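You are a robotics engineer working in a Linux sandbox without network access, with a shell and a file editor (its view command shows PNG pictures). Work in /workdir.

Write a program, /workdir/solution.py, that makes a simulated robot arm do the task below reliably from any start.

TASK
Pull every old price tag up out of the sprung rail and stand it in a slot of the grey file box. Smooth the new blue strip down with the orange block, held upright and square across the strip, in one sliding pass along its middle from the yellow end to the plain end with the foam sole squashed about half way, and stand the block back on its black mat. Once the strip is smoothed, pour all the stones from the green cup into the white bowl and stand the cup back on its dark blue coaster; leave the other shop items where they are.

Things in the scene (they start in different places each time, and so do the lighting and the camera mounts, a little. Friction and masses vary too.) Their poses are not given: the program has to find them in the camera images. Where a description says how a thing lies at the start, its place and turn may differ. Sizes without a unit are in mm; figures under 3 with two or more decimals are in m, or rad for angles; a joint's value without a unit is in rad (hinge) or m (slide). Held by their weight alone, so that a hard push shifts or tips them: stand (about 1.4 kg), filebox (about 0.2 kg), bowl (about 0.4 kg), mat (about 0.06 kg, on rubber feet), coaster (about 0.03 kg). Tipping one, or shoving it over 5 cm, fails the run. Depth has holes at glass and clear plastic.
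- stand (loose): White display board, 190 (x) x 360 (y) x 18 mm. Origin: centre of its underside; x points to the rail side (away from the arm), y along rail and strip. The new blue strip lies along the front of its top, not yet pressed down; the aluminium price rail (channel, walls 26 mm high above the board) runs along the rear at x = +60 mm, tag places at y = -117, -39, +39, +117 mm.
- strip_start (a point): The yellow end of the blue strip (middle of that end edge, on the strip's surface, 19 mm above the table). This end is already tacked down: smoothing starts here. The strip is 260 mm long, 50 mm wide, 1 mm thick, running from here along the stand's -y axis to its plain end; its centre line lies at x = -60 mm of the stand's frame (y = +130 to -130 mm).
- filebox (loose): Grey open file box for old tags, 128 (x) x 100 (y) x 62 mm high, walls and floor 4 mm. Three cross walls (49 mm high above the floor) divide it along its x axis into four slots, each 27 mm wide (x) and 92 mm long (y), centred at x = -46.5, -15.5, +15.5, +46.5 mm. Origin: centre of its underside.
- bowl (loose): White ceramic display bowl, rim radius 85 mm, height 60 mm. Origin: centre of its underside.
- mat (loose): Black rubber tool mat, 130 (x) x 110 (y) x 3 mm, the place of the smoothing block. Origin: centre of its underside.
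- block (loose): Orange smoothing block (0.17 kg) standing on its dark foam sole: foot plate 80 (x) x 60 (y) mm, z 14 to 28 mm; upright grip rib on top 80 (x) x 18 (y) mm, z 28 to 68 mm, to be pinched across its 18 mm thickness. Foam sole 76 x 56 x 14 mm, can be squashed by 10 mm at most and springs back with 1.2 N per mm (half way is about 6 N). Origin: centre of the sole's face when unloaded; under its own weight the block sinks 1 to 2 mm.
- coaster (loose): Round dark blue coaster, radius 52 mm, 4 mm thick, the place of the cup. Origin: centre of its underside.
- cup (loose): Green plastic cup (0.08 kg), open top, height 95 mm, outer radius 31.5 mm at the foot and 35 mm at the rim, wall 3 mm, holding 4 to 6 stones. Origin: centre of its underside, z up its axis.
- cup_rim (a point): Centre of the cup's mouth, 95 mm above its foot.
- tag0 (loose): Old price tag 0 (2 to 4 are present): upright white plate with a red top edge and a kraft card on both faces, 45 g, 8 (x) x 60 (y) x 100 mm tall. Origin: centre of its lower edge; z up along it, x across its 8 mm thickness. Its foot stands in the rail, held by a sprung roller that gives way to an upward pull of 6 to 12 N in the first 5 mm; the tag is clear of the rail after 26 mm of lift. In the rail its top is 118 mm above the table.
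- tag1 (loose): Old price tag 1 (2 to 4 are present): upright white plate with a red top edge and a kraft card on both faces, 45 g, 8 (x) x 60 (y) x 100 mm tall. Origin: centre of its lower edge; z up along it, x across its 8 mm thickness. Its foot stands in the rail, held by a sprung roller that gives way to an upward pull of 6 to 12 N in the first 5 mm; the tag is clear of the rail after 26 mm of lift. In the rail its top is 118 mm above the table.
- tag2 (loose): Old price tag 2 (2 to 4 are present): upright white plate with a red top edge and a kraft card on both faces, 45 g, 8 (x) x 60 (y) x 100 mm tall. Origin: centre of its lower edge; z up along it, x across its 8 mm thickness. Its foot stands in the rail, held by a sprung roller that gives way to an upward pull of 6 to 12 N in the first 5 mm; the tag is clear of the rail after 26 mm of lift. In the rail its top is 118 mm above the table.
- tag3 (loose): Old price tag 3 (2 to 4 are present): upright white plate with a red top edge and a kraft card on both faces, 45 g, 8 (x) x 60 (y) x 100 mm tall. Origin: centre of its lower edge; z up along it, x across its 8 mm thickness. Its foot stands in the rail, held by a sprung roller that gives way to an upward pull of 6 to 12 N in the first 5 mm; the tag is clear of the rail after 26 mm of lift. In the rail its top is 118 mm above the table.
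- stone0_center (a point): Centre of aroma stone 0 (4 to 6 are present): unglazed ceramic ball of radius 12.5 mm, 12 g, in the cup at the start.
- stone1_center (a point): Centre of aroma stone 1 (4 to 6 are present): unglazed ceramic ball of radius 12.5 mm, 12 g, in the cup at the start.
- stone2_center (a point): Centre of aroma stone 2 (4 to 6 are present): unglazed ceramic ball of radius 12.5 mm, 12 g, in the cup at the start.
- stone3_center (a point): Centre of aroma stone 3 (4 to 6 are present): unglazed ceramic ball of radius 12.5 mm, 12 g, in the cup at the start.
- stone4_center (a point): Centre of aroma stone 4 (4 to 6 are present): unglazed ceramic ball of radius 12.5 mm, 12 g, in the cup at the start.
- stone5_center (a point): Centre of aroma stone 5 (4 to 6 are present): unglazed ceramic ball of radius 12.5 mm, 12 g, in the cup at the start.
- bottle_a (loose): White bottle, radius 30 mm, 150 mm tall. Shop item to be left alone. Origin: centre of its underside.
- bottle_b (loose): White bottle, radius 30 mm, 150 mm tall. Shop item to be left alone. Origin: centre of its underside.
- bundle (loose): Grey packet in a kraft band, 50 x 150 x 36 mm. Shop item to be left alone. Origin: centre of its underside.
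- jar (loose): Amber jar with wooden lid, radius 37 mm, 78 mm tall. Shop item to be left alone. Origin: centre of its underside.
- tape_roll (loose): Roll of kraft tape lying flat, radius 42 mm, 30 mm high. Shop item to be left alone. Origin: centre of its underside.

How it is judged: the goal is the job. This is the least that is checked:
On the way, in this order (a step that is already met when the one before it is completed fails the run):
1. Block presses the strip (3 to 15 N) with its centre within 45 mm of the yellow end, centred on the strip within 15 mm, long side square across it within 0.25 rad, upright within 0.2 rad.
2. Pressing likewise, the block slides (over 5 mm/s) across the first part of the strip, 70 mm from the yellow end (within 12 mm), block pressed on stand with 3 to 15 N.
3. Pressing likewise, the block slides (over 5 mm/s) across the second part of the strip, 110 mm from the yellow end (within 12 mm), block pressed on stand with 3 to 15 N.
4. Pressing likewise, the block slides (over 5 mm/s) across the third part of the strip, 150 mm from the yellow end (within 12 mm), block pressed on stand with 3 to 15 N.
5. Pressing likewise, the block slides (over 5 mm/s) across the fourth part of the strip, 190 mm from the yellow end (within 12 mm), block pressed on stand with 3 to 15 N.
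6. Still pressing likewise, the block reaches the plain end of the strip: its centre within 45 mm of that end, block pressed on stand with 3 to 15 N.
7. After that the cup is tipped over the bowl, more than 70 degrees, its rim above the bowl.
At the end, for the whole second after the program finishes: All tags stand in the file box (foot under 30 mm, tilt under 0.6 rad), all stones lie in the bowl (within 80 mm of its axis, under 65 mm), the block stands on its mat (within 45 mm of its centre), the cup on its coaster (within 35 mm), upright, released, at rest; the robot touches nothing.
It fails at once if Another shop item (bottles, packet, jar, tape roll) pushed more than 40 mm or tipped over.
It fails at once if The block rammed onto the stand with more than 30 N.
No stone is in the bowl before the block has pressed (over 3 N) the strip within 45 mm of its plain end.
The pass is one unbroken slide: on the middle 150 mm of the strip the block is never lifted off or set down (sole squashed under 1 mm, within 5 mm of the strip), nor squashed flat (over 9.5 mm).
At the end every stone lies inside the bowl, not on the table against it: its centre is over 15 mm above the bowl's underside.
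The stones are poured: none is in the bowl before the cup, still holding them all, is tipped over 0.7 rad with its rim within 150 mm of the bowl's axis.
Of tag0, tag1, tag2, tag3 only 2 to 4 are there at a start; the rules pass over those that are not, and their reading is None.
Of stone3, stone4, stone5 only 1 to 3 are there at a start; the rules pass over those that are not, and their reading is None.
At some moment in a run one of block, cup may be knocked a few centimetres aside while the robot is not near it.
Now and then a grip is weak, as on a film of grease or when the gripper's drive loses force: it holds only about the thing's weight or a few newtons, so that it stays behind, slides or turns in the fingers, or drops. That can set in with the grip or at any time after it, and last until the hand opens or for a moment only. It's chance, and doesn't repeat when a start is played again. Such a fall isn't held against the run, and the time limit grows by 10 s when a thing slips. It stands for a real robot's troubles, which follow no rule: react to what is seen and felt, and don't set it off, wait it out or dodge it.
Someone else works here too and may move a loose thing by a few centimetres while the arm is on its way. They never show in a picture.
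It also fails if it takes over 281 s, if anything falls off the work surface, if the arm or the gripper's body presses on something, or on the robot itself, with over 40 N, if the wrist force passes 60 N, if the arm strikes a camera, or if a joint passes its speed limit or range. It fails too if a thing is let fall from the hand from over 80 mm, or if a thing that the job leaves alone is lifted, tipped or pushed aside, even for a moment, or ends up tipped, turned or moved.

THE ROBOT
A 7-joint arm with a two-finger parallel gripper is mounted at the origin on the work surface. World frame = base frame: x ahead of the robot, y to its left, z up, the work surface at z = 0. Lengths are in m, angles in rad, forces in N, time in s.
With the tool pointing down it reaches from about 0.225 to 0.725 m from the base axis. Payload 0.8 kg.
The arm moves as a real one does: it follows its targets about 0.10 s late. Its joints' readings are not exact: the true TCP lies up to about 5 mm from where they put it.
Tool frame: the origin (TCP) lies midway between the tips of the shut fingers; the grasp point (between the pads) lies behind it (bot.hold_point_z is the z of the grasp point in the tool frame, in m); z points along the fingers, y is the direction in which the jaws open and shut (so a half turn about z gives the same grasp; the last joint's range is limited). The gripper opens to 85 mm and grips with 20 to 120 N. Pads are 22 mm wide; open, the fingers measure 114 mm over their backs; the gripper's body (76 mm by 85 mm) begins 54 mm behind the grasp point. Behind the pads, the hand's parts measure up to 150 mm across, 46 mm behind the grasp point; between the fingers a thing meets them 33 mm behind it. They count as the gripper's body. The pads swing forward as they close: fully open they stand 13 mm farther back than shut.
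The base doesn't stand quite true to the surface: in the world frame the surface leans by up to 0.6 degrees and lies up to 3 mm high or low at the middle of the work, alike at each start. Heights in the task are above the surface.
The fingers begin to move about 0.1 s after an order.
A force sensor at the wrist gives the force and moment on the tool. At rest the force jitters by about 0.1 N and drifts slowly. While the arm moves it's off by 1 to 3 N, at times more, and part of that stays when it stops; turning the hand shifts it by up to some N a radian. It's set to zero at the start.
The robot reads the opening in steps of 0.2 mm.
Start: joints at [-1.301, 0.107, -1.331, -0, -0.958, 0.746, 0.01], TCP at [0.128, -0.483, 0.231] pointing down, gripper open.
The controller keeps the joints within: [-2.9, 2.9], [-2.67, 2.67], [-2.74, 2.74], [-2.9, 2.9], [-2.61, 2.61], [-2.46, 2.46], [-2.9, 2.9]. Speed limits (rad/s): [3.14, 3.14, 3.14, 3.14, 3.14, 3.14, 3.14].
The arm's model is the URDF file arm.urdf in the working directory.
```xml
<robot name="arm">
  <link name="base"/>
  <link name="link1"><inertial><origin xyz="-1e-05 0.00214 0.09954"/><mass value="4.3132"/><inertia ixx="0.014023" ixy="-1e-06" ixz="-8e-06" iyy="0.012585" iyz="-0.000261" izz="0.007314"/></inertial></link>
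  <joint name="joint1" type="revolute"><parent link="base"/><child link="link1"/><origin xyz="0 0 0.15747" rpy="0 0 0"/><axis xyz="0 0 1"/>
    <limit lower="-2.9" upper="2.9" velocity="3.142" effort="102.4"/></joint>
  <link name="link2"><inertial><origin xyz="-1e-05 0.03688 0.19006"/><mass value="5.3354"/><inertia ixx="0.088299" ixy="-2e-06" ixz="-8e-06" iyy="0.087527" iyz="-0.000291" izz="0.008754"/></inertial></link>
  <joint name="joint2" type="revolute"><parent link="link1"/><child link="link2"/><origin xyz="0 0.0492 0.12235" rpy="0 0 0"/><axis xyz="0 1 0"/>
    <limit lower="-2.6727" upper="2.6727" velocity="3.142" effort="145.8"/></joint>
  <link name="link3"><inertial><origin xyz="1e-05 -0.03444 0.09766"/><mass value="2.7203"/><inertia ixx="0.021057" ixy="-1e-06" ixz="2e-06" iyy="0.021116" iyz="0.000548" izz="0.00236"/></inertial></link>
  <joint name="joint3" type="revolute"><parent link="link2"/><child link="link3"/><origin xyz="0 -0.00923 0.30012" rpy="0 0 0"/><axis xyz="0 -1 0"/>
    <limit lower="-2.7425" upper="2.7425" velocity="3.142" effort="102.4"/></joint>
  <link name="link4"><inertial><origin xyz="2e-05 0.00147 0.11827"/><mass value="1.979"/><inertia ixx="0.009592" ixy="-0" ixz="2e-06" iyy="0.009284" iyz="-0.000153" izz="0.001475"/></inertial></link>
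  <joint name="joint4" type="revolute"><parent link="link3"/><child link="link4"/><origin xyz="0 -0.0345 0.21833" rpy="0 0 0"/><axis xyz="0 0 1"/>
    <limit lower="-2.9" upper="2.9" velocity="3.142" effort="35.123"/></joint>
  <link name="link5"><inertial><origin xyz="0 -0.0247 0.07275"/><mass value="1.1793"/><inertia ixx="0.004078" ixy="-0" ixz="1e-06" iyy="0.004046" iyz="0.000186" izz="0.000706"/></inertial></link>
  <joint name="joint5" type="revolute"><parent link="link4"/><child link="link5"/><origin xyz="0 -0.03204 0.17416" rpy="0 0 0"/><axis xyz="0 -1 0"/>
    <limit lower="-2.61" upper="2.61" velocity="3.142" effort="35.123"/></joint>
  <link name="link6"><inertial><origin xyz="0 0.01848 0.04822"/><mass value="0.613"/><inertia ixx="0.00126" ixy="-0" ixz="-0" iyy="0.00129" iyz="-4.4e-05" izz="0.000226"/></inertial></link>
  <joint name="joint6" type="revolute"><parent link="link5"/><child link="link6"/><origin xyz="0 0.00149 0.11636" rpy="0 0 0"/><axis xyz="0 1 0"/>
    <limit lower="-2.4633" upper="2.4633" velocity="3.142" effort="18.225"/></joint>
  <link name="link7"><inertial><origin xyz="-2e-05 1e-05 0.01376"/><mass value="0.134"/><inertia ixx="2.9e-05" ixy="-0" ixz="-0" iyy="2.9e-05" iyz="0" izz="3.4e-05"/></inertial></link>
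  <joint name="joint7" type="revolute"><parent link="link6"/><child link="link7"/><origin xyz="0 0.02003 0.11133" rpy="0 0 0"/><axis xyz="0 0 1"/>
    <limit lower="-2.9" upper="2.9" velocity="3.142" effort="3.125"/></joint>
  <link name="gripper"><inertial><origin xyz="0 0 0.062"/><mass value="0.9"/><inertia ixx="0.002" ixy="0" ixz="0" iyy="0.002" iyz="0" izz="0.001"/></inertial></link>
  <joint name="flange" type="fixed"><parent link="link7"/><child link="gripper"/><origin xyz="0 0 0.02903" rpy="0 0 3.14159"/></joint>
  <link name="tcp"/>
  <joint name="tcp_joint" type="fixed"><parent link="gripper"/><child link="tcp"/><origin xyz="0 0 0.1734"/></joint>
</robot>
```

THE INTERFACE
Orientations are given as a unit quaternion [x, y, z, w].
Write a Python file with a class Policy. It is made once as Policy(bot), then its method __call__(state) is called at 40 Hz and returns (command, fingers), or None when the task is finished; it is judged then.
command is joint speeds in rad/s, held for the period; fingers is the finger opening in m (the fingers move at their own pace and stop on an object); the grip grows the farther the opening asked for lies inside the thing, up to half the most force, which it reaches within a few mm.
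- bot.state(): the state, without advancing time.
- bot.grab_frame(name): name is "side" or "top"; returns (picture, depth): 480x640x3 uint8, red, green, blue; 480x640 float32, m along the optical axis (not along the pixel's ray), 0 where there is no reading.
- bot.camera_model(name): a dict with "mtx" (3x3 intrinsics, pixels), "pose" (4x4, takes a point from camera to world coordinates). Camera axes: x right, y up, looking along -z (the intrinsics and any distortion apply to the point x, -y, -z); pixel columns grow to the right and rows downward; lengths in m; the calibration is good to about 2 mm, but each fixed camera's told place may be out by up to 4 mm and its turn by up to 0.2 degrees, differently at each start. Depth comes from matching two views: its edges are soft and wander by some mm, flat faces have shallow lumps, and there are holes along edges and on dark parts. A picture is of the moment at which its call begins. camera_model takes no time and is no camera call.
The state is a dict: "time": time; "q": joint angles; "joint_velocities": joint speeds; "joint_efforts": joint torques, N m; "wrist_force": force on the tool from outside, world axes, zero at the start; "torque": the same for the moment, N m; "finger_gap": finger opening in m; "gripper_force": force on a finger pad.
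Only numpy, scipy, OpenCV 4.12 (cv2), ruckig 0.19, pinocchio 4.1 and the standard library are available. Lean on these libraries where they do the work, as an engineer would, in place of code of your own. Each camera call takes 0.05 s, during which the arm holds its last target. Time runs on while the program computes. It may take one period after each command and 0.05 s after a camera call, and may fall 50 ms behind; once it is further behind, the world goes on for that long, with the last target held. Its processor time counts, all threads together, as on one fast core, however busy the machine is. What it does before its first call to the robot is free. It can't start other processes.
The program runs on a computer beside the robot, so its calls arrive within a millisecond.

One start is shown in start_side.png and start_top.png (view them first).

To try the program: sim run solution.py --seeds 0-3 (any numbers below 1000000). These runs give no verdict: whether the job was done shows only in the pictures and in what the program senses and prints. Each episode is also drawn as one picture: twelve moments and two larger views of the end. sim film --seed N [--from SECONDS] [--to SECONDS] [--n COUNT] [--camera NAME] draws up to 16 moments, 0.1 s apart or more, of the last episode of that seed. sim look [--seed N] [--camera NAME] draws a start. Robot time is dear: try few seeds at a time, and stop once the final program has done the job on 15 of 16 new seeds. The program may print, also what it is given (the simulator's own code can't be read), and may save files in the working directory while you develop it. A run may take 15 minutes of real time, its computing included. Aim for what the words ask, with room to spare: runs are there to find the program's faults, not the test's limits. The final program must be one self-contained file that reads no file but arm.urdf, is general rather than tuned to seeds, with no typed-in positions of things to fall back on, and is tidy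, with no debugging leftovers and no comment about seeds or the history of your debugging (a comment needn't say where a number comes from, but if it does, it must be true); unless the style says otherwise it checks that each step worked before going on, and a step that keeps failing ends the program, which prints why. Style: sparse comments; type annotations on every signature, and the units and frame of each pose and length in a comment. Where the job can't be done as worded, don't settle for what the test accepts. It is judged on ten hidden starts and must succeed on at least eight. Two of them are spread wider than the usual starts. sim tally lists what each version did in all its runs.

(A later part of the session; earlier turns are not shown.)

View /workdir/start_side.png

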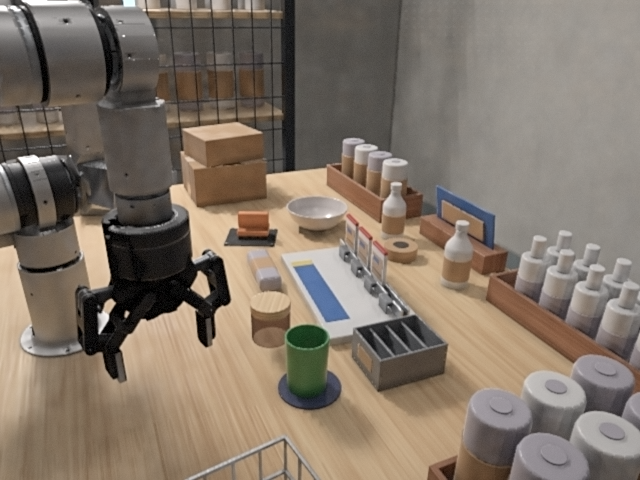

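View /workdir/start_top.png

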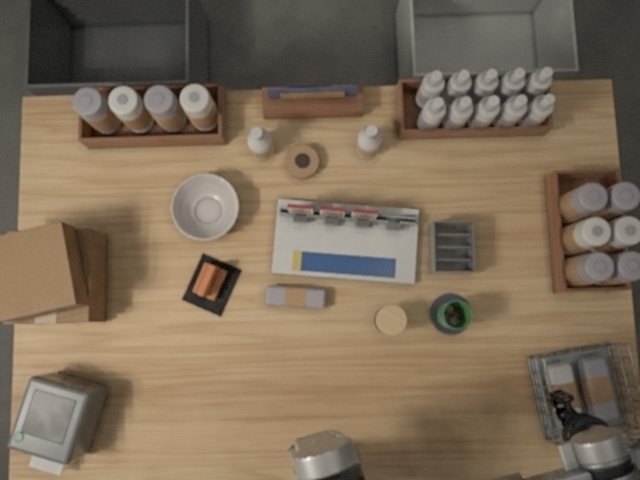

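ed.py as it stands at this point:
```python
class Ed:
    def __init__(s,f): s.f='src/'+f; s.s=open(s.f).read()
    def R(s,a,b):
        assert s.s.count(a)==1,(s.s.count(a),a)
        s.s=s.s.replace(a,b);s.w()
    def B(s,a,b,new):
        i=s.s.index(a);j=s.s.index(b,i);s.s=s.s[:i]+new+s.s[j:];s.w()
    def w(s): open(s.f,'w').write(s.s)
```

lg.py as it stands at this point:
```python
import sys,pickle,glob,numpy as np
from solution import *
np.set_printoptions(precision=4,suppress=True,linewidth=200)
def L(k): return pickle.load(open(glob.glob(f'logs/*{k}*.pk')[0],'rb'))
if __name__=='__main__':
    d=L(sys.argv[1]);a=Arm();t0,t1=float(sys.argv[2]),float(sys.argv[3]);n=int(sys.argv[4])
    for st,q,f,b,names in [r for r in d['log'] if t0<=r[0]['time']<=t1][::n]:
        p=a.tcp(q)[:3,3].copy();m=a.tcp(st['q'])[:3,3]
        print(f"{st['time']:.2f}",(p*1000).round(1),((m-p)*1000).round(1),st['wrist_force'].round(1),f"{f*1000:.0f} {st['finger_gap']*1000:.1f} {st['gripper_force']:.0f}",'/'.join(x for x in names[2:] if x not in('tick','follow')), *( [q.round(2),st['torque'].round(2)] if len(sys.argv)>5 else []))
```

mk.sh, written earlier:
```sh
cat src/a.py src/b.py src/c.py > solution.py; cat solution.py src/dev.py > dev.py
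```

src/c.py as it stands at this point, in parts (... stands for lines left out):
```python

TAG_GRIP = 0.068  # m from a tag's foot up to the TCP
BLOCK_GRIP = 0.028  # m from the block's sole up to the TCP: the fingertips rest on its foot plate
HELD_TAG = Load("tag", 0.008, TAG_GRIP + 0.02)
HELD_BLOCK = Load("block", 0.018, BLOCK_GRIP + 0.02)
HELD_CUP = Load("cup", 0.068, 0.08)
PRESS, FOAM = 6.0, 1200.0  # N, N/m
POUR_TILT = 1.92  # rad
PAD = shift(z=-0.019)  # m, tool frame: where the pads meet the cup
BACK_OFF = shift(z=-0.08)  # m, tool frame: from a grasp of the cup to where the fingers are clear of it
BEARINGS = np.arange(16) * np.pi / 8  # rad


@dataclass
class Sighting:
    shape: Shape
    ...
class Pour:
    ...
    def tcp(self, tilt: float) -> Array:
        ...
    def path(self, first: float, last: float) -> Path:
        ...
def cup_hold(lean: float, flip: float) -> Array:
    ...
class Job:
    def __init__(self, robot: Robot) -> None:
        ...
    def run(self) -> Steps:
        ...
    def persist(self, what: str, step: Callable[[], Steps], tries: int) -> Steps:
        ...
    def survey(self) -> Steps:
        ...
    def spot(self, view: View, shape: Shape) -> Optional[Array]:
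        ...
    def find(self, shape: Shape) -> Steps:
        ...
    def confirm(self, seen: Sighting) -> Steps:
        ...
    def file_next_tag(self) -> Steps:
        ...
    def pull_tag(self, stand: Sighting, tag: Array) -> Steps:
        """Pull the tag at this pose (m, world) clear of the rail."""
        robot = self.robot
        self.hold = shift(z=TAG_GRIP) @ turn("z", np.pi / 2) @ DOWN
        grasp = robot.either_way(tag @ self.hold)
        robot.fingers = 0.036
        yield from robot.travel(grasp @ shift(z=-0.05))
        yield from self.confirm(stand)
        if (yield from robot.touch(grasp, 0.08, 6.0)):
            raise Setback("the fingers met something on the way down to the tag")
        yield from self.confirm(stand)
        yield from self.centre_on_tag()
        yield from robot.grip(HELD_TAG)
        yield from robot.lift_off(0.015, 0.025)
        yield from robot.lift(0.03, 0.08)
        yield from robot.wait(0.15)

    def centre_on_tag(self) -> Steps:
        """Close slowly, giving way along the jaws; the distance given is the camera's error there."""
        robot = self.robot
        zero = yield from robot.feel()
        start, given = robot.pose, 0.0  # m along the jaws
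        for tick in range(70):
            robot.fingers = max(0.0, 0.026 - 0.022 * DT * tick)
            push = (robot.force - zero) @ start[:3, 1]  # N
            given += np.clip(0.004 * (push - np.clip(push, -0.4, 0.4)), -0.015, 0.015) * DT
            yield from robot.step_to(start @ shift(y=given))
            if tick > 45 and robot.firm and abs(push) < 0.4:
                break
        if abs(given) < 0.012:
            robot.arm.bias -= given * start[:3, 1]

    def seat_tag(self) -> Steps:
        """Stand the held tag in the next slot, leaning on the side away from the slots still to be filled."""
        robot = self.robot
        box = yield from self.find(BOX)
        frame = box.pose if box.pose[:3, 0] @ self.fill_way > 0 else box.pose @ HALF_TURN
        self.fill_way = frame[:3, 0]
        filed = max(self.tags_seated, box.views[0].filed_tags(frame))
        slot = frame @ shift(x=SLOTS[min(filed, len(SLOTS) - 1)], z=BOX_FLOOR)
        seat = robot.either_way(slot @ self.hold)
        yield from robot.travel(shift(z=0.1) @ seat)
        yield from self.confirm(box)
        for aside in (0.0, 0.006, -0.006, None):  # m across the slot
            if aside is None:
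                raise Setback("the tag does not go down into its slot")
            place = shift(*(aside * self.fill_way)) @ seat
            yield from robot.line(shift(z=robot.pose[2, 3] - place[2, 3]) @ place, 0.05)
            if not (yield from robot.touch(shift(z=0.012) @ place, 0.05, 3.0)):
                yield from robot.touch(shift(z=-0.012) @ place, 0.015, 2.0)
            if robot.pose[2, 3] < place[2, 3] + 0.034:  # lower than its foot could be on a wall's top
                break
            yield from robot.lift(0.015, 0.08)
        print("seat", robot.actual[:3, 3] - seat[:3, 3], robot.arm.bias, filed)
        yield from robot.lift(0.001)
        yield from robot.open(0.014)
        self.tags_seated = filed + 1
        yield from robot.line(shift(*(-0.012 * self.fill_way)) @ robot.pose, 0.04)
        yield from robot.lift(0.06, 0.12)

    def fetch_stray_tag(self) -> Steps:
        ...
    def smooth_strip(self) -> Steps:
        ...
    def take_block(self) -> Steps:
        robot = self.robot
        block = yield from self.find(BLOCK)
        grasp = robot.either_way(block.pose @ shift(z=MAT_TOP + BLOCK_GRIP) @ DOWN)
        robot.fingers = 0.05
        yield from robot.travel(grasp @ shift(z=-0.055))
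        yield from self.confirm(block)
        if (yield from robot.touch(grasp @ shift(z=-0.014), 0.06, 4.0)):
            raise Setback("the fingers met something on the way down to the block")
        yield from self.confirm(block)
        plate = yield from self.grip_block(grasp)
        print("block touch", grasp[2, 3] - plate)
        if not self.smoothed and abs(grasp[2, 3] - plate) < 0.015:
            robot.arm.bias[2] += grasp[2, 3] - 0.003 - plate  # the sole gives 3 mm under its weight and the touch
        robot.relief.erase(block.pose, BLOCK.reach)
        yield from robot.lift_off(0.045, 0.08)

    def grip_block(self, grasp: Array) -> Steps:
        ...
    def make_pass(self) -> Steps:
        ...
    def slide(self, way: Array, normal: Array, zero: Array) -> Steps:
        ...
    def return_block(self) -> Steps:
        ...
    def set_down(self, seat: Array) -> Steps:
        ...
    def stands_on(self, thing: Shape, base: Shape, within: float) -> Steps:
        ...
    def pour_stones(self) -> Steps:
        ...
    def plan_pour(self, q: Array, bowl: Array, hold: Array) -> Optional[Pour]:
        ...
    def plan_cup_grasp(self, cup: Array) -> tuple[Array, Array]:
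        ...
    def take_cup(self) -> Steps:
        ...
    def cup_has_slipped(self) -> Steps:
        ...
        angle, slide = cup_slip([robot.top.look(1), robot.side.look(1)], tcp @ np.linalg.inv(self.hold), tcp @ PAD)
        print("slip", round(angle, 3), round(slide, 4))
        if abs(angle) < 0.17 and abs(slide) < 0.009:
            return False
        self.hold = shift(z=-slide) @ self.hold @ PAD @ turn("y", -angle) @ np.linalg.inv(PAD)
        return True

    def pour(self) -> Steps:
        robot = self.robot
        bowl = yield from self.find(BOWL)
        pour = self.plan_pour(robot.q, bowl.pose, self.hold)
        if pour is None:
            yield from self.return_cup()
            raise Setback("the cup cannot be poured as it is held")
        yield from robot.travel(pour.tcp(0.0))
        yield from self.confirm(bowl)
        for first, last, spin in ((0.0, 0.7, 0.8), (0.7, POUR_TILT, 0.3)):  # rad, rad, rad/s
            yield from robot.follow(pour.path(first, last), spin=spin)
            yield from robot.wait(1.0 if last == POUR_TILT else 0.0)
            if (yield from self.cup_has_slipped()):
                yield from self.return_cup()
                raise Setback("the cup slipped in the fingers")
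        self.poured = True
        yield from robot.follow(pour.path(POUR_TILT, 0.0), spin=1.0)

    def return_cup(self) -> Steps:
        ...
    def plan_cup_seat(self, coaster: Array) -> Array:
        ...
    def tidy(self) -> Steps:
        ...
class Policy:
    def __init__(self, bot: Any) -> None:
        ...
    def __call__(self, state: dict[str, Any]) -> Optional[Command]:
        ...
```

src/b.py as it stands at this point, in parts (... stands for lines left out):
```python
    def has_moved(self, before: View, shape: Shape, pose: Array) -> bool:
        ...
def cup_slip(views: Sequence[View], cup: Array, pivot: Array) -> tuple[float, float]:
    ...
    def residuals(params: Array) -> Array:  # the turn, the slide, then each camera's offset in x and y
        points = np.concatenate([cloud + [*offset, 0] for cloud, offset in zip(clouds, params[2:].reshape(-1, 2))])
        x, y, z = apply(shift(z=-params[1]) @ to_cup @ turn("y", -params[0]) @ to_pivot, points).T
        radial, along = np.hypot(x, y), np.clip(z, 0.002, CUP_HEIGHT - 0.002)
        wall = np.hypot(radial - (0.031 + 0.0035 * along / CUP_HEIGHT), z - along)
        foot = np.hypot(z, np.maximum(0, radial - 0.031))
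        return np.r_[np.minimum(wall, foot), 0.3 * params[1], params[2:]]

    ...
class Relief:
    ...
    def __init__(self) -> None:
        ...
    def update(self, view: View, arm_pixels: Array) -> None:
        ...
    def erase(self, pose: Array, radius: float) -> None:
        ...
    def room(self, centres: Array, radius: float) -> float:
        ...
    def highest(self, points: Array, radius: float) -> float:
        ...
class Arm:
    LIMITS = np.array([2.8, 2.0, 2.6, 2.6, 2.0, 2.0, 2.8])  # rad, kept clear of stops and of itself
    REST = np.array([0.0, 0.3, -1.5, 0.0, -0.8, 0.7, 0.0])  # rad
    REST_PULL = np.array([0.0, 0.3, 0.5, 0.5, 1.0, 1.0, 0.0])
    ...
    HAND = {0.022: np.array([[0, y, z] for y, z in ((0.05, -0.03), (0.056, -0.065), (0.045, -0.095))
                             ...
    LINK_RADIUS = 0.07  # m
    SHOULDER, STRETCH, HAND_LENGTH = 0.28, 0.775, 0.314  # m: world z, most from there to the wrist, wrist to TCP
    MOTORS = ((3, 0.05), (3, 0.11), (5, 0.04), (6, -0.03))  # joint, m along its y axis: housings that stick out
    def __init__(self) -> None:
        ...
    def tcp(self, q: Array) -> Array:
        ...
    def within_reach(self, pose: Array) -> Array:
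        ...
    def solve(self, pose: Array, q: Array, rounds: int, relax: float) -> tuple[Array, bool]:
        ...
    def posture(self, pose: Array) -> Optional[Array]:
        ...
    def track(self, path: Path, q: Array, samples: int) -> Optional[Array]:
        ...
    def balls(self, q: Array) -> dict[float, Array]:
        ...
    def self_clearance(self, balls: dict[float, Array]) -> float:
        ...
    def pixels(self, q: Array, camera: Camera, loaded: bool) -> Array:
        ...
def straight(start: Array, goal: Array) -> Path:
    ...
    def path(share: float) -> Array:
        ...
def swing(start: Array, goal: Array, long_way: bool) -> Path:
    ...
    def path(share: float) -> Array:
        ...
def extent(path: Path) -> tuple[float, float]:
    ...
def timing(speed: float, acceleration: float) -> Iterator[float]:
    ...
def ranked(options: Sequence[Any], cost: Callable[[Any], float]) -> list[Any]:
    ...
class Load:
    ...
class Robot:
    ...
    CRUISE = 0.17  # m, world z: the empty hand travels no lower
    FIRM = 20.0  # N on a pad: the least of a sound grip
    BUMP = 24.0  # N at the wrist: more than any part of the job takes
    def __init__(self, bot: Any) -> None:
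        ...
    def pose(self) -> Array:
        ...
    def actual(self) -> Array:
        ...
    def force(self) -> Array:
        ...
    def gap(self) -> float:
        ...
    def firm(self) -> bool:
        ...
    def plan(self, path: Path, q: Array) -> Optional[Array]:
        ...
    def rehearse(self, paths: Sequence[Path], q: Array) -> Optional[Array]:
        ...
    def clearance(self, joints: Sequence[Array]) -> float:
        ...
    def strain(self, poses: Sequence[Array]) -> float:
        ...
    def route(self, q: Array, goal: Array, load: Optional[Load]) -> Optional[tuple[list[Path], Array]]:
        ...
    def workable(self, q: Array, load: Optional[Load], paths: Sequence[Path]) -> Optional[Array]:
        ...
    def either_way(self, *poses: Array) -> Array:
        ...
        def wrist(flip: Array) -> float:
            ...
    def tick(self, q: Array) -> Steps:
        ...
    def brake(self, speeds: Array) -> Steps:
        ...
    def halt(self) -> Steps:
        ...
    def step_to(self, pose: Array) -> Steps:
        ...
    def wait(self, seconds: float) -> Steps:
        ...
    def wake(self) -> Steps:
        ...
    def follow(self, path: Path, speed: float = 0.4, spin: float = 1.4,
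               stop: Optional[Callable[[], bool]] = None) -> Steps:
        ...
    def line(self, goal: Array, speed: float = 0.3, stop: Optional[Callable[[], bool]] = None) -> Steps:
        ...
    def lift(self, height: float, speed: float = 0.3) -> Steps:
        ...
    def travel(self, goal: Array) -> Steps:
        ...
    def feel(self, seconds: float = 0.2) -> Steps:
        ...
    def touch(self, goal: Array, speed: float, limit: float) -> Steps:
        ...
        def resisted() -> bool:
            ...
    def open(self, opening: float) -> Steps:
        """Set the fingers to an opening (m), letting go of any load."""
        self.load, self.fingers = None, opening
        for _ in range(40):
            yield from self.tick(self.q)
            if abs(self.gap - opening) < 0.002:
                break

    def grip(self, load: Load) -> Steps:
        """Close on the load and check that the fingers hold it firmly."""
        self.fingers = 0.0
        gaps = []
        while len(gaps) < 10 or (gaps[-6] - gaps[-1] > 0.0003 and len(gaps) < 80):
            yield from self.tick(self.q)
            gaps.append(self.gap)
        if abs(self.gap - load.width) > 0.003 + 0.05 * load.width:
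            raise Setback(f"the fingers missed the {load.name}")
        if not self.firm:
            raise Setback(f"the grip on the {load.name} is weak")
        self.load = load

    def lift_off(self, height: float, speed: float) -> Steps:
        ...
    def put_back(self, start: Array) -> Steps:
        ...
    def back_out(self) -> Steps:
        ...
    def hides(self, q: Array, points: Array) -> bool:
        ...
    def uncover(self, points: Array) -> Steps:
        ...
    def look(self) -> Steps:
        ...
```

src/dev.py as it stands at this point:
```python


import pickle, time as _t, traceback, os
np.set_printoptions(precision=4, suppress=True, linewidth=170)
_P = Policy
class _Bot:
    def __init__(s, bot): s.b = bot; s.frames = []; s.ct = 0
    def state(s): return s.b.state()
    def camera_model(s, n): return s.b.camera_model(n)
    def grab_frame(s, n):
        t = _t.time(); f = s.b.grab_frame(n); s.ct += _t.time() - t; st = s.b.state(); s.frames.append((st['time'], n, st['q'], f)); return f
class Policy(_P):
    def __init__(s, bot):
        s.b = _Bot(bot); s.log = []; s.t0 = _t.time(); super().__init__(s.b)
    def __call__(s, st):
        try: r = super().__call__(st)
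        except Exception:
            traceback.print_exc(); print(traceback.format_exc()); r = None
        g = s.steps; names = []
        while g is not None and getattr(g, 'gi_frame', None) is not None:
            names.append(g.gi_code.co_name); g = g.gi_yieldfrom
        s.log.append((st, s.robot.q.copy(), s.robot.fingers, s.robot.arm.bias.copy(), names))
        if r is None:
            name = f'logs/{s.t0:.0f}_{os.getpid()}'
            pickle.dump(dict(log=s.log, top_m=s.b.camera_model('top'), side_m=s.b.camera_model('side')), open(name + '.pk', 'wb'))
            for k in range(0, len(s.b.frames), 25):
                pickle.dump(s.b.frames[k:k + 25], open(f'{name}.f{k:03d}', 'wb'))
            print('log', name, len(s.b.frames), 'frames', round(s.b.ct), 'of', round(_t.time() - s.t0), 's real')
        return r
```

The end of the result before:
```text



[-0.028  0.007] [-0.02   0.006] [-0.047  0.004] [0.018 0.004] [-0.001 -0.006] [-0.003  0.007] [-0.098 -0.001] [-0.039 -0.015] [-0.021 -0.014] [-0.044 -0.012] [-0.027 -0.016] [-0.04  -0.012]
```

```bash
cd /workdir; python3 - <<'E'
from ed import Ed
c=Ed('c.py')
c.R("""        start = robot.pose
        yield from robot.lift_off(0.035, 0.08)
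""","""        start, self.slip_zero = robot.pose, self.read_slip()
        yield from robot.lift_off(0.035, 0.08)
""")
c.B("    def cup_has_slipped","        self.hold = shift(z=-slide)",'''    def read_slip(self) -> Array:
        """The held cup's turn (rad) and slide (m) away from the hold, as the cameras see it."""
        robot = self.robot
        tcp, views = robot.actual, [robot.top.look(1), robot.side.look(1)]
        return np.array(cup_slip(views, tcp @ np.linalg.inv(self.hold), tcp @ PAD))

    def cup_has_slipped(self) -> Steps:
        """Whether the cup has turned or slid down in the fingers; if so the hold is brought up to date."""
        yield from self.robot.wait(0.15)
        angle, slide = self.read_slip() - [0.0, self.slip_zero[1]]
        print("slip", round(angle, 3), round(slide, 4), self.slip_zero)
        if abs(angle) < 0.22 and slide > -0.012:
            return False
''')
c.R("""        self.smoothed = False
""","""        self.slip_zero = np.zeros(2)  # rad, m: what read_slip gave when the cup was gripped
        self.smoothed = False
""")
E
sh mk.sh; rm logs/*1799224929* logs/*1799225609*; time sim run dev.py --seeds 4-7
```

```text
seed 4: ran (156.92 s, 1.94 s of it while the program computed)
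  peaks (forces smoothed over 0.04 s; joint_speed as a share of its limit): {'wrist_N': 7.13, 'joint_speed': 0.47}
  printed:
    seat [0.0005 0.0002 0.0006] [-0.0027  0.0004 -0.0028] 0
    26.9 s, filing the tags: the grip on the tag is weak.
    seat [0.0007 0.0002 0.0008] [-0.0052  0.0007 -0.0028] 1
    seat [0.0006 0.0002 0.0008] [-0.0052  0.0007 -0.0028] 2
    seat [0.0003 0.0003 0.0008] [-0.0066  0.0009 -0.0028] 3
    filed 4 of 4
    block touch -0.0011161841225246806
    set down [ 0.0006  0.     -0.0028]
    press 5.82793362667148 [ 0.0014 -0.0003  0.0057] 104.0167
    pass 5.5864840350966265 7.062550702649379 0.000347525160134069
    set down [ 0.0001 -0.0002 -0.0014]
    block left 0.0008498511062786702
    slip -0.048 -0.0014 [-0.0146  0.0074]
    slip 0.012 -0.0113 [-0.0146  0.0074]
    slip 0.0 0.0081 [-0.0146  0.0074]
    slip -0.043 -0.0057 [-0.0146  0.0074]
    set down [-0.0004  0.0004  0.0007]
    cup left 0.00024269201972740057 [-0.7067 -0.7075] 0.0009734646287582701
    Done: the tags are filed, the strip is smoothed and the stones are poured.
    log logs/1799226496_465 128 frames 68 of 356 s real
seed 5: ran (119.21 s, 1.76 s of it while the program computed)
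  peaks (forces smoothed over 0.04 s; joint_speed as a share of its limit): {'wrist_N': 6.89, 'joint_speed': 0.47}; upsets: ['cup knocked at 57.9 s']
  printed:
    seat [0.0003 0.0003 0.    ] [-0.0027  0.0002 -0.0046] 0
    27.5 s, filing the tags: the grip on the tag is weak.
    seat [-0.     -0.      0.0003] [-0.0028  0.0002 -0.0046] 1
    filed 2 of 2
    block touch 0.0005820746656642131
    set down [ 0.0006  0.0002 -0.0028]
    press 5.6345211181064165 [ 0.0014 -0.0005  0.0058] 67.3667
    pass 5.961999414757401 7.012170045434291 0.00018355297822861044
    set down [ 0.0002 -0.     -0.0018]
    block left -5.5626117366668344e-05
    slip -0.089 0.0081 [0.0073 0.0006]
    slip 0.002 -0.0014 [0.0073 0.0006]
    slip -0.019 -0.0012 [0.0073 0.0006]
    slip -0.057 0.0034 [0.0073 0.0006]
    set down [-0.      0.0002  0.001 ]
    cup left -0.0007489204350253065 [-0.7068 -0.7074] 0.001091381151861482
    Done: the tags are filed, the strip is smoothed and the stones are poured.
    log logs/1799226496_469 104 frames 59 of 269 s real
seed 6: ran (182.72 s, 2.84 s of it while the program computed)
  peaks (forces smoothed over 0.04 s; joint_speed as a share of its limit): {'wrist_N': 7.09, 'joint_speed': 0.4}; upsets: ['block knocked at 20.4 s']
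  printed:
    seat [ 0.0005 -0.0003 -0.0003] [-0.0046  0.0002  0.0005] 0
    seat [ 0.0006 -0.0003 -0.0005] [-0.0046  0.0002  0.0005] 1
    seat [ 0.0002 -0.0003  0.005 ] [-0.0046  0.0002  0.0005] 2
    seat [ 0.0003 -0.0002 -0.0011] [-0.0046  0.0002  0.0005] 3
    filed 4 of 4
    block touch -0.011951182322322423
    set down [ 0.0004  0.0001 -0.0047]
    press 6.049034291861341 [ 0.001  -0.0003  0.0075] 93.8917
    pass 5.289738346541281 6.522650595759321 -3.6652098070269944e-05
    set down [ 0.0002  0.0001 -0.0027]
    block left 0.007254319688180623
    slip -0.009 -0.0058 [-0.034   0.0059]
    slip 0.011 0.003 [-0.034   0.0059]
    slip 0.078 -0.0754 [-0.034   0.0059]
    slip -0.052 0.0751 [-0.034   0.0059]
    140.8 s, pouring the stones: the cup met no support.
    slip -0.062 0.0757 [-0.034   0.0059]
    slip -0.051 0.0742 [-0.034   0.0059]
    148.8 s, pouring the stones: the cup met no support.
    slip -0.068 0.0755 [-0.034   0.0059]
    slip -0.052 0.0736 [-0.034   0.0059]
    156.9 s, pouring the stones: the cup met no support.
    slip -0.059 0.0746 [-0.034   0.0059]
    slip -0.051 0.0753 [-0.034   0.0059]
    165.0 s, pouring the stones: the cup met no support.
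    slip -0.059 0.0739 [-0.034   0.0059]
    slip -0.059 0.0738 [-0.034   0.0059]
    173.1 s, pouring the stones: the cup met no support.
    slip -0.058 0.0748 [-0.034   0.0059]
    slip -0.051 0.0744 [-0.034   0.0059]
    181.1 s, pouring the stones: the cup met no support.
    Stopped: pouring the stones went wrong 6 times running, for the reasons above.
    log logs/1799226497_466 169 frames 87 of 434 s real
seed 7: ran (214.97 s, 2.47 s of it while the program computed)
  peaks (forces smoothed over 0.04 s; joint_speed as a share of its limit): {'wrist_N': 6.91, 'joint_speed': 0.43}; upsets: ['block knocked at 31.2 s']
  printed:
    seat [ 0.0005  0.0006 -0.0001] [-0.0023  0.0002 -0.0011] 0
    seat [0.0001 0.0004 0.0004] [-0.0023  0.0002 -0.0011] 1
    seat [0.0005 0.0004 0.0006] [-0.0023  0.0002 -0.0011] 2
    seat [0.0002 0.0002 0.0007] [-0.0023  0.0002 -0.0011] 3
    filed 4 of 4
    block touch 0.0007974921976211663
    set down [ 0.0005  0.0002 -0.0027]
    press 5.383464207700537 [ 0.0014 -0.0006  0.0057] 92.7833
    pass 5.695709223416272 6.867699371949357 0.0001370475616992829
    set down [ 0.0002 -0.0002 -0.0013]
    block left 0.0022221255102404876
    slip -0.044 -0.0023 [-0.0276  0.0027]
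    slip -0.011 0.0062 [-0.0276  0.0027]
    slip -0.005 -0.0176 [-0.0276  0.0027]
    slip -0.029 0.0181 [-0.0276  0.0027]
    set down [ 0.0001 -0.0001 -0.0167]
    137.9 s, pouring the stones: the cup slipped in the fingers.
    slip -0.015 -0.001 [-0.0172  0.0042]
    slip -0.009 0.0013 [-0.0172  0.0042]
    slip -0.006 -0.0197 [-0.0172  0.0042]
    slip -0.04 0.0191 [-0.0172  0.0042]
    166.1 s, pouring the stones: the cup met no support.
    slip -0.025 0.0185 [-0.0172  0.0042]
    slip 0.005 0.0202 [-0.0172  0.0042]
    slip 0.0 0.0003 [-0.0172  0.0042]
    slip -0.027 0.0191 [-0.0172  0.0042]
    190.0 s, pouring the stones: the cup met no support.
    slip -0.054 0.0181 [-0.0172  0.0042]
    197.7 s, pouring the stones: the cup met no support.
    slip -0.026 0.0188 [-0.0172  0.0042]
    205.4 s, pouring the stones: the cup met no support.
    slip -0.054 0.0182 [-0.0172  0.0042]
    213.2 s, pouring the stones: the cup met no support.
    Stopped: pouring the stones went wrong 6 times running, for the reasons above.
    log logs/1799226497_467 173 frames 89 of 481 s real
seed 4 drawn, picture: /workdir/pics/film_42_4.png
seed 5 drawn, picture: /workdir/pics/film_42_5.png
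seed 6 drawn, picture: /workdir/pics/film_42_6.png
seed 7 drawn, picture: /workdir/pics/film_42_7.png
4 run

real	8m10.851s
user	0m0.030s
sys	0m0.005s
```

```bash
cd /workdir; python3 lg.py 6497_466 76 85 5 | grep take_block | tail -42; python3 lg.py 6497_466 50 56 4 | grep -A8 'seat_tag/touch/line' | tail -22
```

View /workdir/pics/film_42_6.png

```text
78.48 [529.2  22.1 180.4] [  0.7 -51.4   5.2] [-1.5  0.2 -0.4] 50 50.0 0 smooth_strip/take_block/travel
78.61 [524.5  77.9 178.1] [  6.2 -51.    5.1] [-0.9 -0.3  1.7] 50 50.0 0 smooth_strip/take_block/travel
78.73 [513.9 132.9 175.7] [ 11.6 -50.1   5.2] [ 1.8  2.4 -0.8] 50 50.0 0 smooth_strip/take_block/travel
78.86 [497.7 186.  173.4] [ 16.6 -47.9   5.1] [-0.6 -2.9  2.2] 50 50.0 0 smooth_strip/take_block/travel
78.98 [479.9 228.7 171.5] [ 17.6 -37.7   4.7] [1.9 0.4 0.7] 50 50.0 0 smooth_strip/take_block/travel
79.11 [466.1 256.2 170.2] [ 13.5 -23.3   4.1] [ 0.6  1.5 -0.5] 50 50.0 0 smooth_strip/take_block/travel
79.23 [458.7 269.5 169.6] [ 7.1 -9.9  3.5] [-1.8 -0.  -0.3] 50 50.0 0 smooth_strip/take_block/travel
79.36 [457.5 271.5 169.5] [1.4 0.2 2.7] [-0.4  1.5 -0.4] 50 50.0 0 smooth_strip/take_block/travel
79.48 [457.5 271.5 166.9] [0.5 0.5 3.8] [-0.5 -0.4 -0.4] 50 50.0 0 smooth_strip/take_block/travel
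79.61 [457.5 271.5 151.3] [ 1.3  1.  15.8] [-1.   0.2  1.5] 50 50.0 0 smooth_strip/take_block/travel
79.73 [457.5 271.5 124.2] [ 1.5  0.9 25.7] [-0.5  0.7  1.3] 50 50.0 0 smooth_strip/take_block/travel
79.86 [457.5 271.5  99.7] [-0.5 -0.3 20.9] [ 0.3  0.9 -0.5] 50 50.0 0 smooth_strip/take_block/travel
79.98 [457.5 271.5  89.3] [-1.8 -1.   7.2] [-0.7  0.6 -1.3] 50 50.0 0 smooth_strip/take_block/travel
80.11 [457.5 271.5  88.6] [-1.  -0.7 -0.4] [-0.3 -0.5 -0.2] 50 50.0 0 smooth_strip/take_block/confirm/wait
80.33 [457.5 271.5  88.6] [ 0.3 -0.  -0.3] [-0.5  0.2 -0.2] 50 50.0 0 smooth_strip/take_block/touch/wait
80.46 [457.5 271.5  88.6] [0.9 0.4 0.4] [-0.2  0.3  0.3] 50 50.0 0 smooth_strip/take_block/touch/feel
80.58 [457.5 271.5  88.4] [0.5 0.1 0.1] [-0.5  0.5  0.1] 50 50.0 0 smooth_strip/take_block/touch/line
80.71 [457.5 271.5  83.3] [0.7 0.2 5.2] [-0.1  0.1  0.3] 50 50.0 0 smooth_strip/take_block/touch/line
80.83 [457.5 271.4  75.8] [1.2 0.7 8.3] [-0.3  0.1 -0.2] 50 50.0 0 smooth_strip/take_block/touch/line
80.96 [457.5 271.4  68.3] [-0.2 -0.1  6.9] [-0.1  0.  -0.5] 50 50.0 0 smooth_strip/take_block/touch/line
81.08 [457.5 271.3  60.8] [0.1 0.1 6.8] [ 0.6 -0.3  0.3] 50 50.0 0 smooth_strip/take_block/touch/line
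81.21 [457.5 271.2  53.3] [0.1 0.2 6.8] [-0.4  0.5 -0.2] 50 50.0 0 smooth_strip/take_block/touch/line
81.33 [457.5 271.2  47.8] [0.1 0.2 4.7] [-0.6  0.3  0.5] 50 50.0 0 smooth_strip/take_block/touch/line
81.46 [457.5 271.2  47.6] [-0.7 -0.4 -0.3] [-0.  -0.1 -0.4] 50 50.0 0 smooth_strip/take_block/touch/wait
81.58 [457.5 271.2  47.6] [0.5 0.2 0.1] [-0.4 -0.4  0.8] 50 50.0 0 smooth_strip/take_block/touch/wait
81.71 [457.5 271.2  47.6] [-0.1 -0.1 -0.4] [-0.6 -0.1 -0.4] 50 50.0 0 smooth_strip/take_block/confirm/wait
81.93 [457.5 271.2  47.6] [ 0.1 -0.1 -0.3] [-0.4  0.1 -0.2] 28 50.0 0 smooth_strip/take_block/grip_block/open
82.06 [457.5 271.2  47.6] [ 0.3  0.1 -0.1] [-0.4  0.2 -0.3] 28 33.1 0 smooth_strip/take_block/grip_block/open
82.18 [457.5 271.2  47.6] [0.4 1.  0.2] [-0.7  1.6  0.1] 28 28.0 1 smooth_strip/take_block/grip_block/touch/feel
82.31 [457.5 271.2  47.6] [ 0.4  1.  -0. ] [-0.6  1.8 -0.1] 28 28.0 1 smooth_strip/take_block/grip_block/touch/feel
82.43 [457.5 271.1  46.3] [0.3 0.9 1.1] [-0.1  1.8  0.1] 28 28.0 1 smooth_strip/take_block/grip_block/touch/line
82.56 [457.5 271.1  44.5] [0.4 0.8 3. ] [-0.2  1.8  0.9] 28 28.0 1 smooth_strip/take_block/grip_block/touch/line
82.68 [458.  272.3  45.5] [0. 0. 0.] [-1.4  2.9  2.1] 28 28.0 1 smooth_strip/take_block/grip_block/touch/line/halt
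82.81 [458.  272.3  45.5] [ 0.4 -0.  -0.6] [-0.7  2.   0.8] 0 28.0 1 smooth_strip/take_block/grip_block/grip
82.93 [458.  272.3  45.5] [ 0.8  0.2 -0.5] [-0.2  2.7  1.6] 0 16.9 62 smooth_strip/take_block/grip_block/grip
83.06 [458.  272.3  45.6] [ 0.7  0.  -0.4] [-0.3  1.8  1.8] 0 16.9 62 smooth_strip/take_block/lift_off/line
83.18 [458.  272.3  50.2] [ 0.7  0.  -5. ] [0.4 2.  1.4] 0 16.9 62 smooth_strip/take_block/lift_off/line
83.31 [458.  272.3  60. ] [ -1.9  -2.4 -11.5] [-0.1  0.8 -1. ] 0 16.9 62 smooth_strip/take_block/lift_off/line
83.43 [458.  272.3  70. ] [ -2.7  -2.6 -12.3] [ 0.7  0.2 -1.9] 0 16.9 62 smooth_strip/take_block/lift_off/line
83.56 [458.  272.3  80. ] [ 0.5 -0.9 -9.2] [ 0.7  0.8 -2.5] 0 16.9 62 smooth_strip/take_block/lift_off/line
83.68 [458.  272.3  88.6] [-0.3 -0.9 -8.2] [-0.3 -0.9 -2.3] 0 16.9 62 smooth_strip/take_block/lift_off/line
83.81 [458.  272.3  90.5] [ 0.9 -0.1 -1.3] [-0.  -1.  -0.9] 0 16.9 62 smooth_strip/take_block/lift_off/line
53.01 [ 588.8 -285.5   97.1] [ 0.2 -0.   5.7] [ 0.8  0.5 -0.3] 0 6.8 64 file_next_tag/seat_tag/touch/line
53.11 [ 588.8 -285.5   92.7] [ 0.2 -0.   5. ] [ 0.3 -0.1 -0.3] 0 6.8 64 file_next_tag/seat_tag/touch/line
53.21 [ 588.8 -285.5   91.8] [-0.   0.1  1.2] [ 0.8 -1.  -0.5] 0 6.8 64 file_next_tag/seat_tag/touch/line
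53.31 [ 588.8 -285.5   91.8] [-0.4  0.3 -0.7] [ 0.   0.1 -0.5] 0 6.8 64 file_next_tag/seat_tag/touch/wait
53.41 [ 588.8 -285.5   91.8] [ 0.5 -0.1  0.2] [ 0.5  0.2 -0. ] 0 6.8 64 file_next_tag/seat_tag/touch/wait
53.51 [ 588.8 -285.5   91.8] [ 0.1  0.1 -0.4] [ 0.1  0.3 -0.1] 0 6.8 64 file_next_tag/seat_tag/touch/wait
53.61 [ 588.8 -285.5   91.8] [ 0.3 -0.  -0.1] [-0.2  0.4  0.4] 0 6.8 64 file_next_tag/seat_tag/touch/feel
53.71 [ 588.8 -285.5   91.7] [ 0.3 -0.1  0. ] [0.1 0.  0.2] 0 6.8 64 file_next_tag/seat_tag/touch/line
53.81 [ 588.8 -285.5   90.4] [ 0.1 -0.1  1.1] [-0.1 -0.1 -0.4] 0 6.8 64 file_next_tag/seat_tag/touch/line
53.91 [ 588.8 -285.5   88.9] [ 0.6 -0.4  2.7] [-0.  -0.1 -0.2] 0 6.8 64 file_next_tag/seat_tag/touch/line
54.01 [ 588.8 -285.5   87.4] [ 0.2 -0.2  2.2] [ 0.2 -0.6 -0.7] 0 6.8 64 file_next_tag/seat_tag/touch/line
54.11 [ 588.8 -285.5   85.9] [-0.1 -0.1  1.6] [ 0.1  0.2 -0.2] 0 6.8 64 file_next_tag/seat_tag/touch/line
54.21 [ 588.8 -285.5   84.4] [ 0.1 -0.2  1.7] [ 0.2  0.3 -0.5] 0 6.8 64 file_next_tag/seat_tag/touch/line
54.31 [ 588.8 -285.5   82.9] [ 0.2 -0.3  1.9] [-0.1 -0.2  3.5] 0 6.8 65 file_next_tag/seat_tag/touch/line
54.41 [ 589.1 -285.8   85.2] [ 0.  -0.  -0.4] [-0.3  0.1  2.9] 0 6.8 65 file_next_tag/seat_tag/lift/line
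54.51 [ 589.1 -285.8   85.9] [ 0.  -0.1 -1. ] [-0.1  0.3  2.5] 0 6.8 65 file_next_tag/seat_tag/lift/line
54.61 [ 589.1 -285.8   85.9] [-0. -0. -1.] [-0.2  0.1  2.2] 14 6.8 65 file_next_tag/seat_tag/open
54.71 [ 589.1 -285.8   85.9] [-0.   0.  -1.5] [ 0.4 -0.7 -0. ] 14 12.6 0 file_next_tag/seat_tag/line
54.81 [ 591.2 -286.    85.9] [-2.7  0.6 -1.9] [ 0.1 -0.1 -0.3] 14 13.9 0 file_next_tag/seat_tag/line
54.91 [ 595.1 -286.3   85.9] [-4.7 -0.1 -0.1] [-0.5  0.6  0.4] 14 13.9 0 file_next_tag/seat_tag/line
55.01 [ 599.1 -286.7   85.9] [-4.7 -0.7  0.2] [-0.1 -0.3  0.9] 14 13.9 0 file_next_tag/seat_tag/line
55.11 [ 601.  -286.9   85.9] [-2.8 -0.3 -0.5] [ 0.2 -0.  -0.3] 14 13.9 0 file_next_tag/seat_tag/line
```

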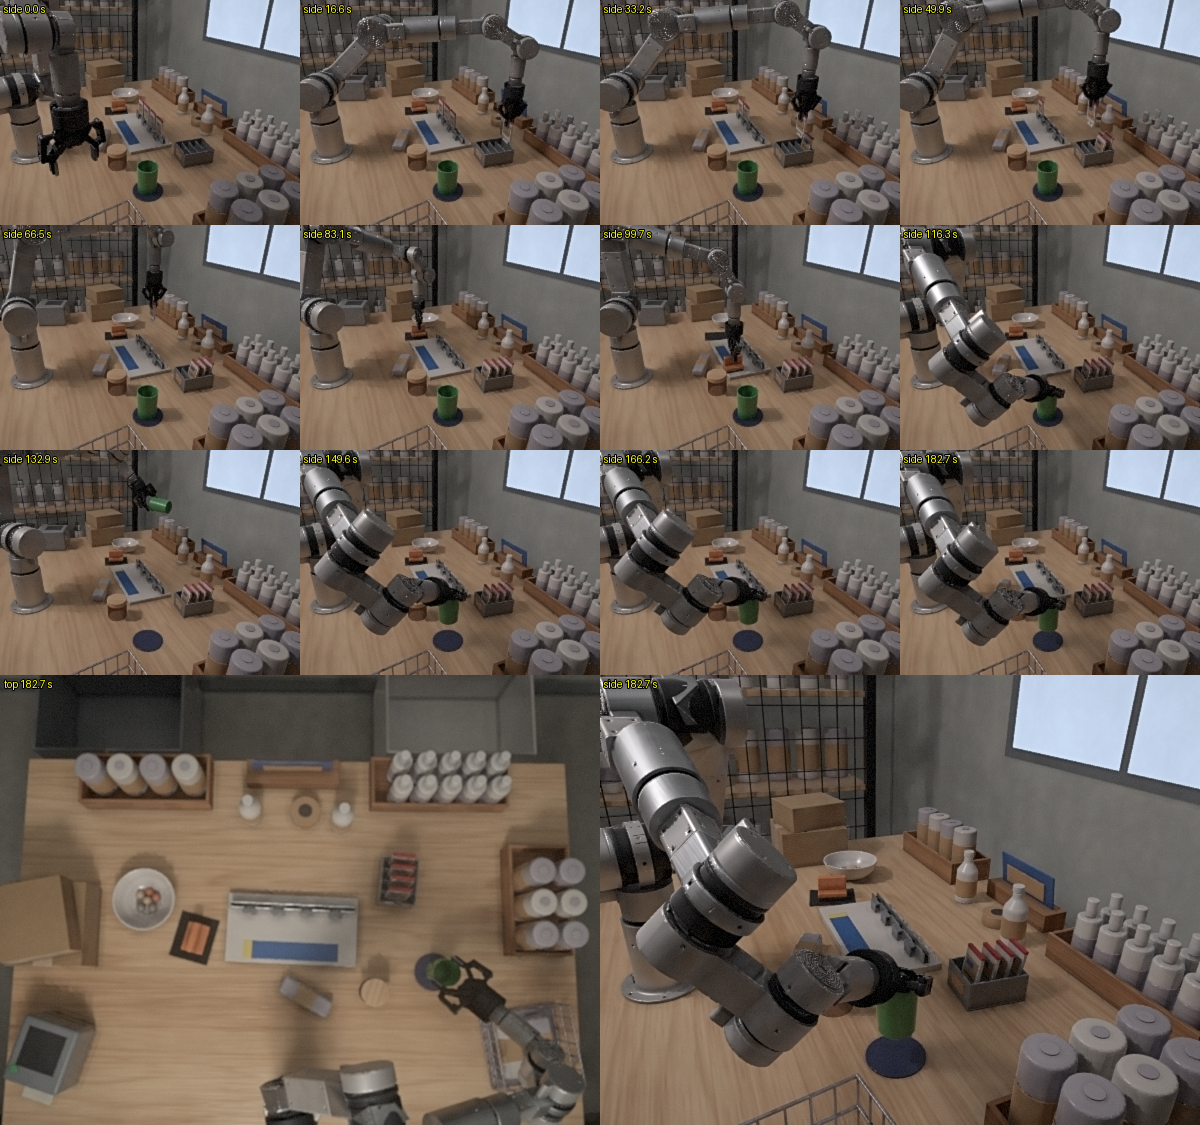

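```bash
cd /workdir; python3 - <<'E'
from ed import Ed
b=Ed('b.py');c=Ed('c.py');d=Ed('dev.py')
c.B("    def centre_on_tag","    def seat_tag","")
c.R("yield from self.centre_on_tag()","yield from robot.centre(0.026, 0.0)")
b.R("""    def grip(self""",'''    def centre(self, first: float, last: float) -> Steps:
        """Close slowly from one opening (m) to another, giving way along the jaws to what they meet.

        The distance given is the camera's error in that direction, and is taken into the arm's bias.
        """
        zero = yield from self.feel()
        start, given = self.pose, 0.0  # m along the jaws
        closing = round((first - last) / 0.022 / DT)  # periods
        for tick in range(closing + 24):
            self.fingers = max(last, first + (last - first) * tick / closing)
            push = (self.force - zero) @ start[:3, 1]  # N
            given += np.clip(0.005 * (push - np.clip(push, -0.4, 0.4)), -0.015, 0.015) * DT
            yield from self.step_to(start @ shift(y=given))
            if abs(push) < 0.4 and (self.firm or tick > closing + 6):
                break
        if abs(given) < 0.012:
            self.arm.bias -= given * start[:3, 1]

    def grip(self''')
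c.R("""        plate = yield from self.grip_block(grasp)
""","""        yield from robot.centre(0.044, 0.019)
        plate = yield from self.grip_block(grasp)
""")
c.R("abs(grasp[2, 3] - plate) < 0.015:","abs(grasp[2, 3] - 0.003 - plate) < 0.009:")
c.R('print("block touch", grasp[2, 3] - plate)','print("block touch", grasp[2, 3] - plate, robot.arm.bias)')
c.B("        start, self.slip_zero =","    def pour(self",'''        start = robot.pose
        _, before = self.read_slip()
        yield from robot.lift_off(0.035, 0.08)
        yield from robot.wait(0.15)
        angle, after = self.read_slip()
        print("lift slip", angle, after - before)
        if abs(angle) > CUP_TURN or after < before - 0.012:
            yield from robot.put_back(start)
            raise Setback("the cup slipped as it was lifted")

    def read_slip(self) -> tuple[float, float]:
        """The held cup's turn (rad) and slide (m) away from the hold, as the cameras see it."""
        robot = self.robot
        tcp, views = robot.actual, [robot.top.look(1), robot.side.look(1)]
        return cup_slip(views, tcp @ np.linalg.inv(self.hold), tcp @ PAD)

    def cup_has_turned(self) -> Steps:
        """Whether the cup has turned in the fingers; if so the hold is brought up to date."""
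        yield from self.robot.wait(0.15)
        angle, _ = self.read_slip()
        print("turn", round(angle, 3))
        if abs(angle) < CUP_TURN:
            return False
        self.hold = self.hold @ PAD @ turn("y", -angle) @ np.linalg.inv(PAD)
        return True

''')
c.s=c.s.replace("cup_has_slipped","cup_has_turned").replace("the cup slipped in the fingers","the cup turned in the fingers");c.w()
c.R("        self.slip_zero = np.zeros(2)  # rad, m: what read_slip gave when the cup was gripped\n","")
c.R("POUR_TILT = 1.92  # rad\n","POUR_TILT = 1.92  # rad\nCUP_TURN = 0.22  # rad: the most that the cup may turn in the fingers and still be poured and stood\n")
b.R("0.3 * params[1], params[2:]]","params[1:]]")
d.R("""        s.log.append(""","""        if r is not None and INJ: r = INJ(s, st, r, names)
        s.log.append(""")
d.R("_P = Policy\n","_P = Policy\nINJ = None\n")
E
cat > src/inj1.py <<'E'

_S = dict(n=0, t0=None, until=-1)
def INJ(s, st, r, names):
    t = st['time']
    if 'take_block' in names: return None
    if 'pull_tag' in names: _S['t0'] = None
    if names[2:5] == ['file_next_tag', 'seat_tag', 'travel'] and _S['t0'] is None:
        _S['t0'] = t + [1.7, 1.25, 0.5, 2.1][_S['n'] % 4]; _S['n'] += 1
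    if _S['t0'] and _S['t0'] < t < _S['t0'] + 0.25 and s.robot.load is not None:
        return r[0], 0.0095
    return r
E
cat >> mk.sh <<'E'
for f in src/inj*.py; do cat dev.py $f > dev_$(basename $f); done
E
sh mk.sh; time sim run dev_inj1.py --seeds 6-7
```

```text
seed 6: ran (57.12 s, 0.92 s of it while the program computed)
  peaks (forces smoothed over 0.04 s; joint_speed as a share of its limit): {'wrist_N': 7.21, 'joint_speed': 0.45}; upsets: ['block knocked at 20.4 s']
  printed:
    14.5 s, filing the tags: the tag slipped out of the fingers.
    24.8 s, filing the tags: the tag slipped out of the fingers.
    34.3 s, filing the tags: the tag slipped out of the fingers.
    41.8 s, filing the tags: the grip on the tag weakened.
    53.6 s, filing the tags: the tag slipped out of the fingers.
    filed 1 of 4
    log logs/1799227029_26982 63 frames 28 of 119 s real
seed 7: ran (49.37 s, 0.87 s of it while the program computed)
  peaks (forces smoothed over 0.04 s; joint_speed as a share of its limit): {'wrist_N': 6.79, 'joint_speed': 0.44}; upsets: ['block knocked at 31.2 s']
  printed:
    13.5 s, filing the tags: the tag slipped out of the fingers.
    22.5 s, filing the tags: the tag slipped out of the fingers.
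    33.7 s, filing the tags: the tag slipped out of the fingers.
    44.8 s, filing the tags: the tag slipped out of the fingers.
    filed 0 of 4
    log logs/1799227029_26983 58 frames 24 of 102 s real
seed 6 drawn, picture: /workdir/pics/film_44_6.png
seed 7 drawn, picture: /workdir/pics/film_44_7.png
2 run

real	2m5.521s
user	0m0.020s
sys	0m0.021s
```

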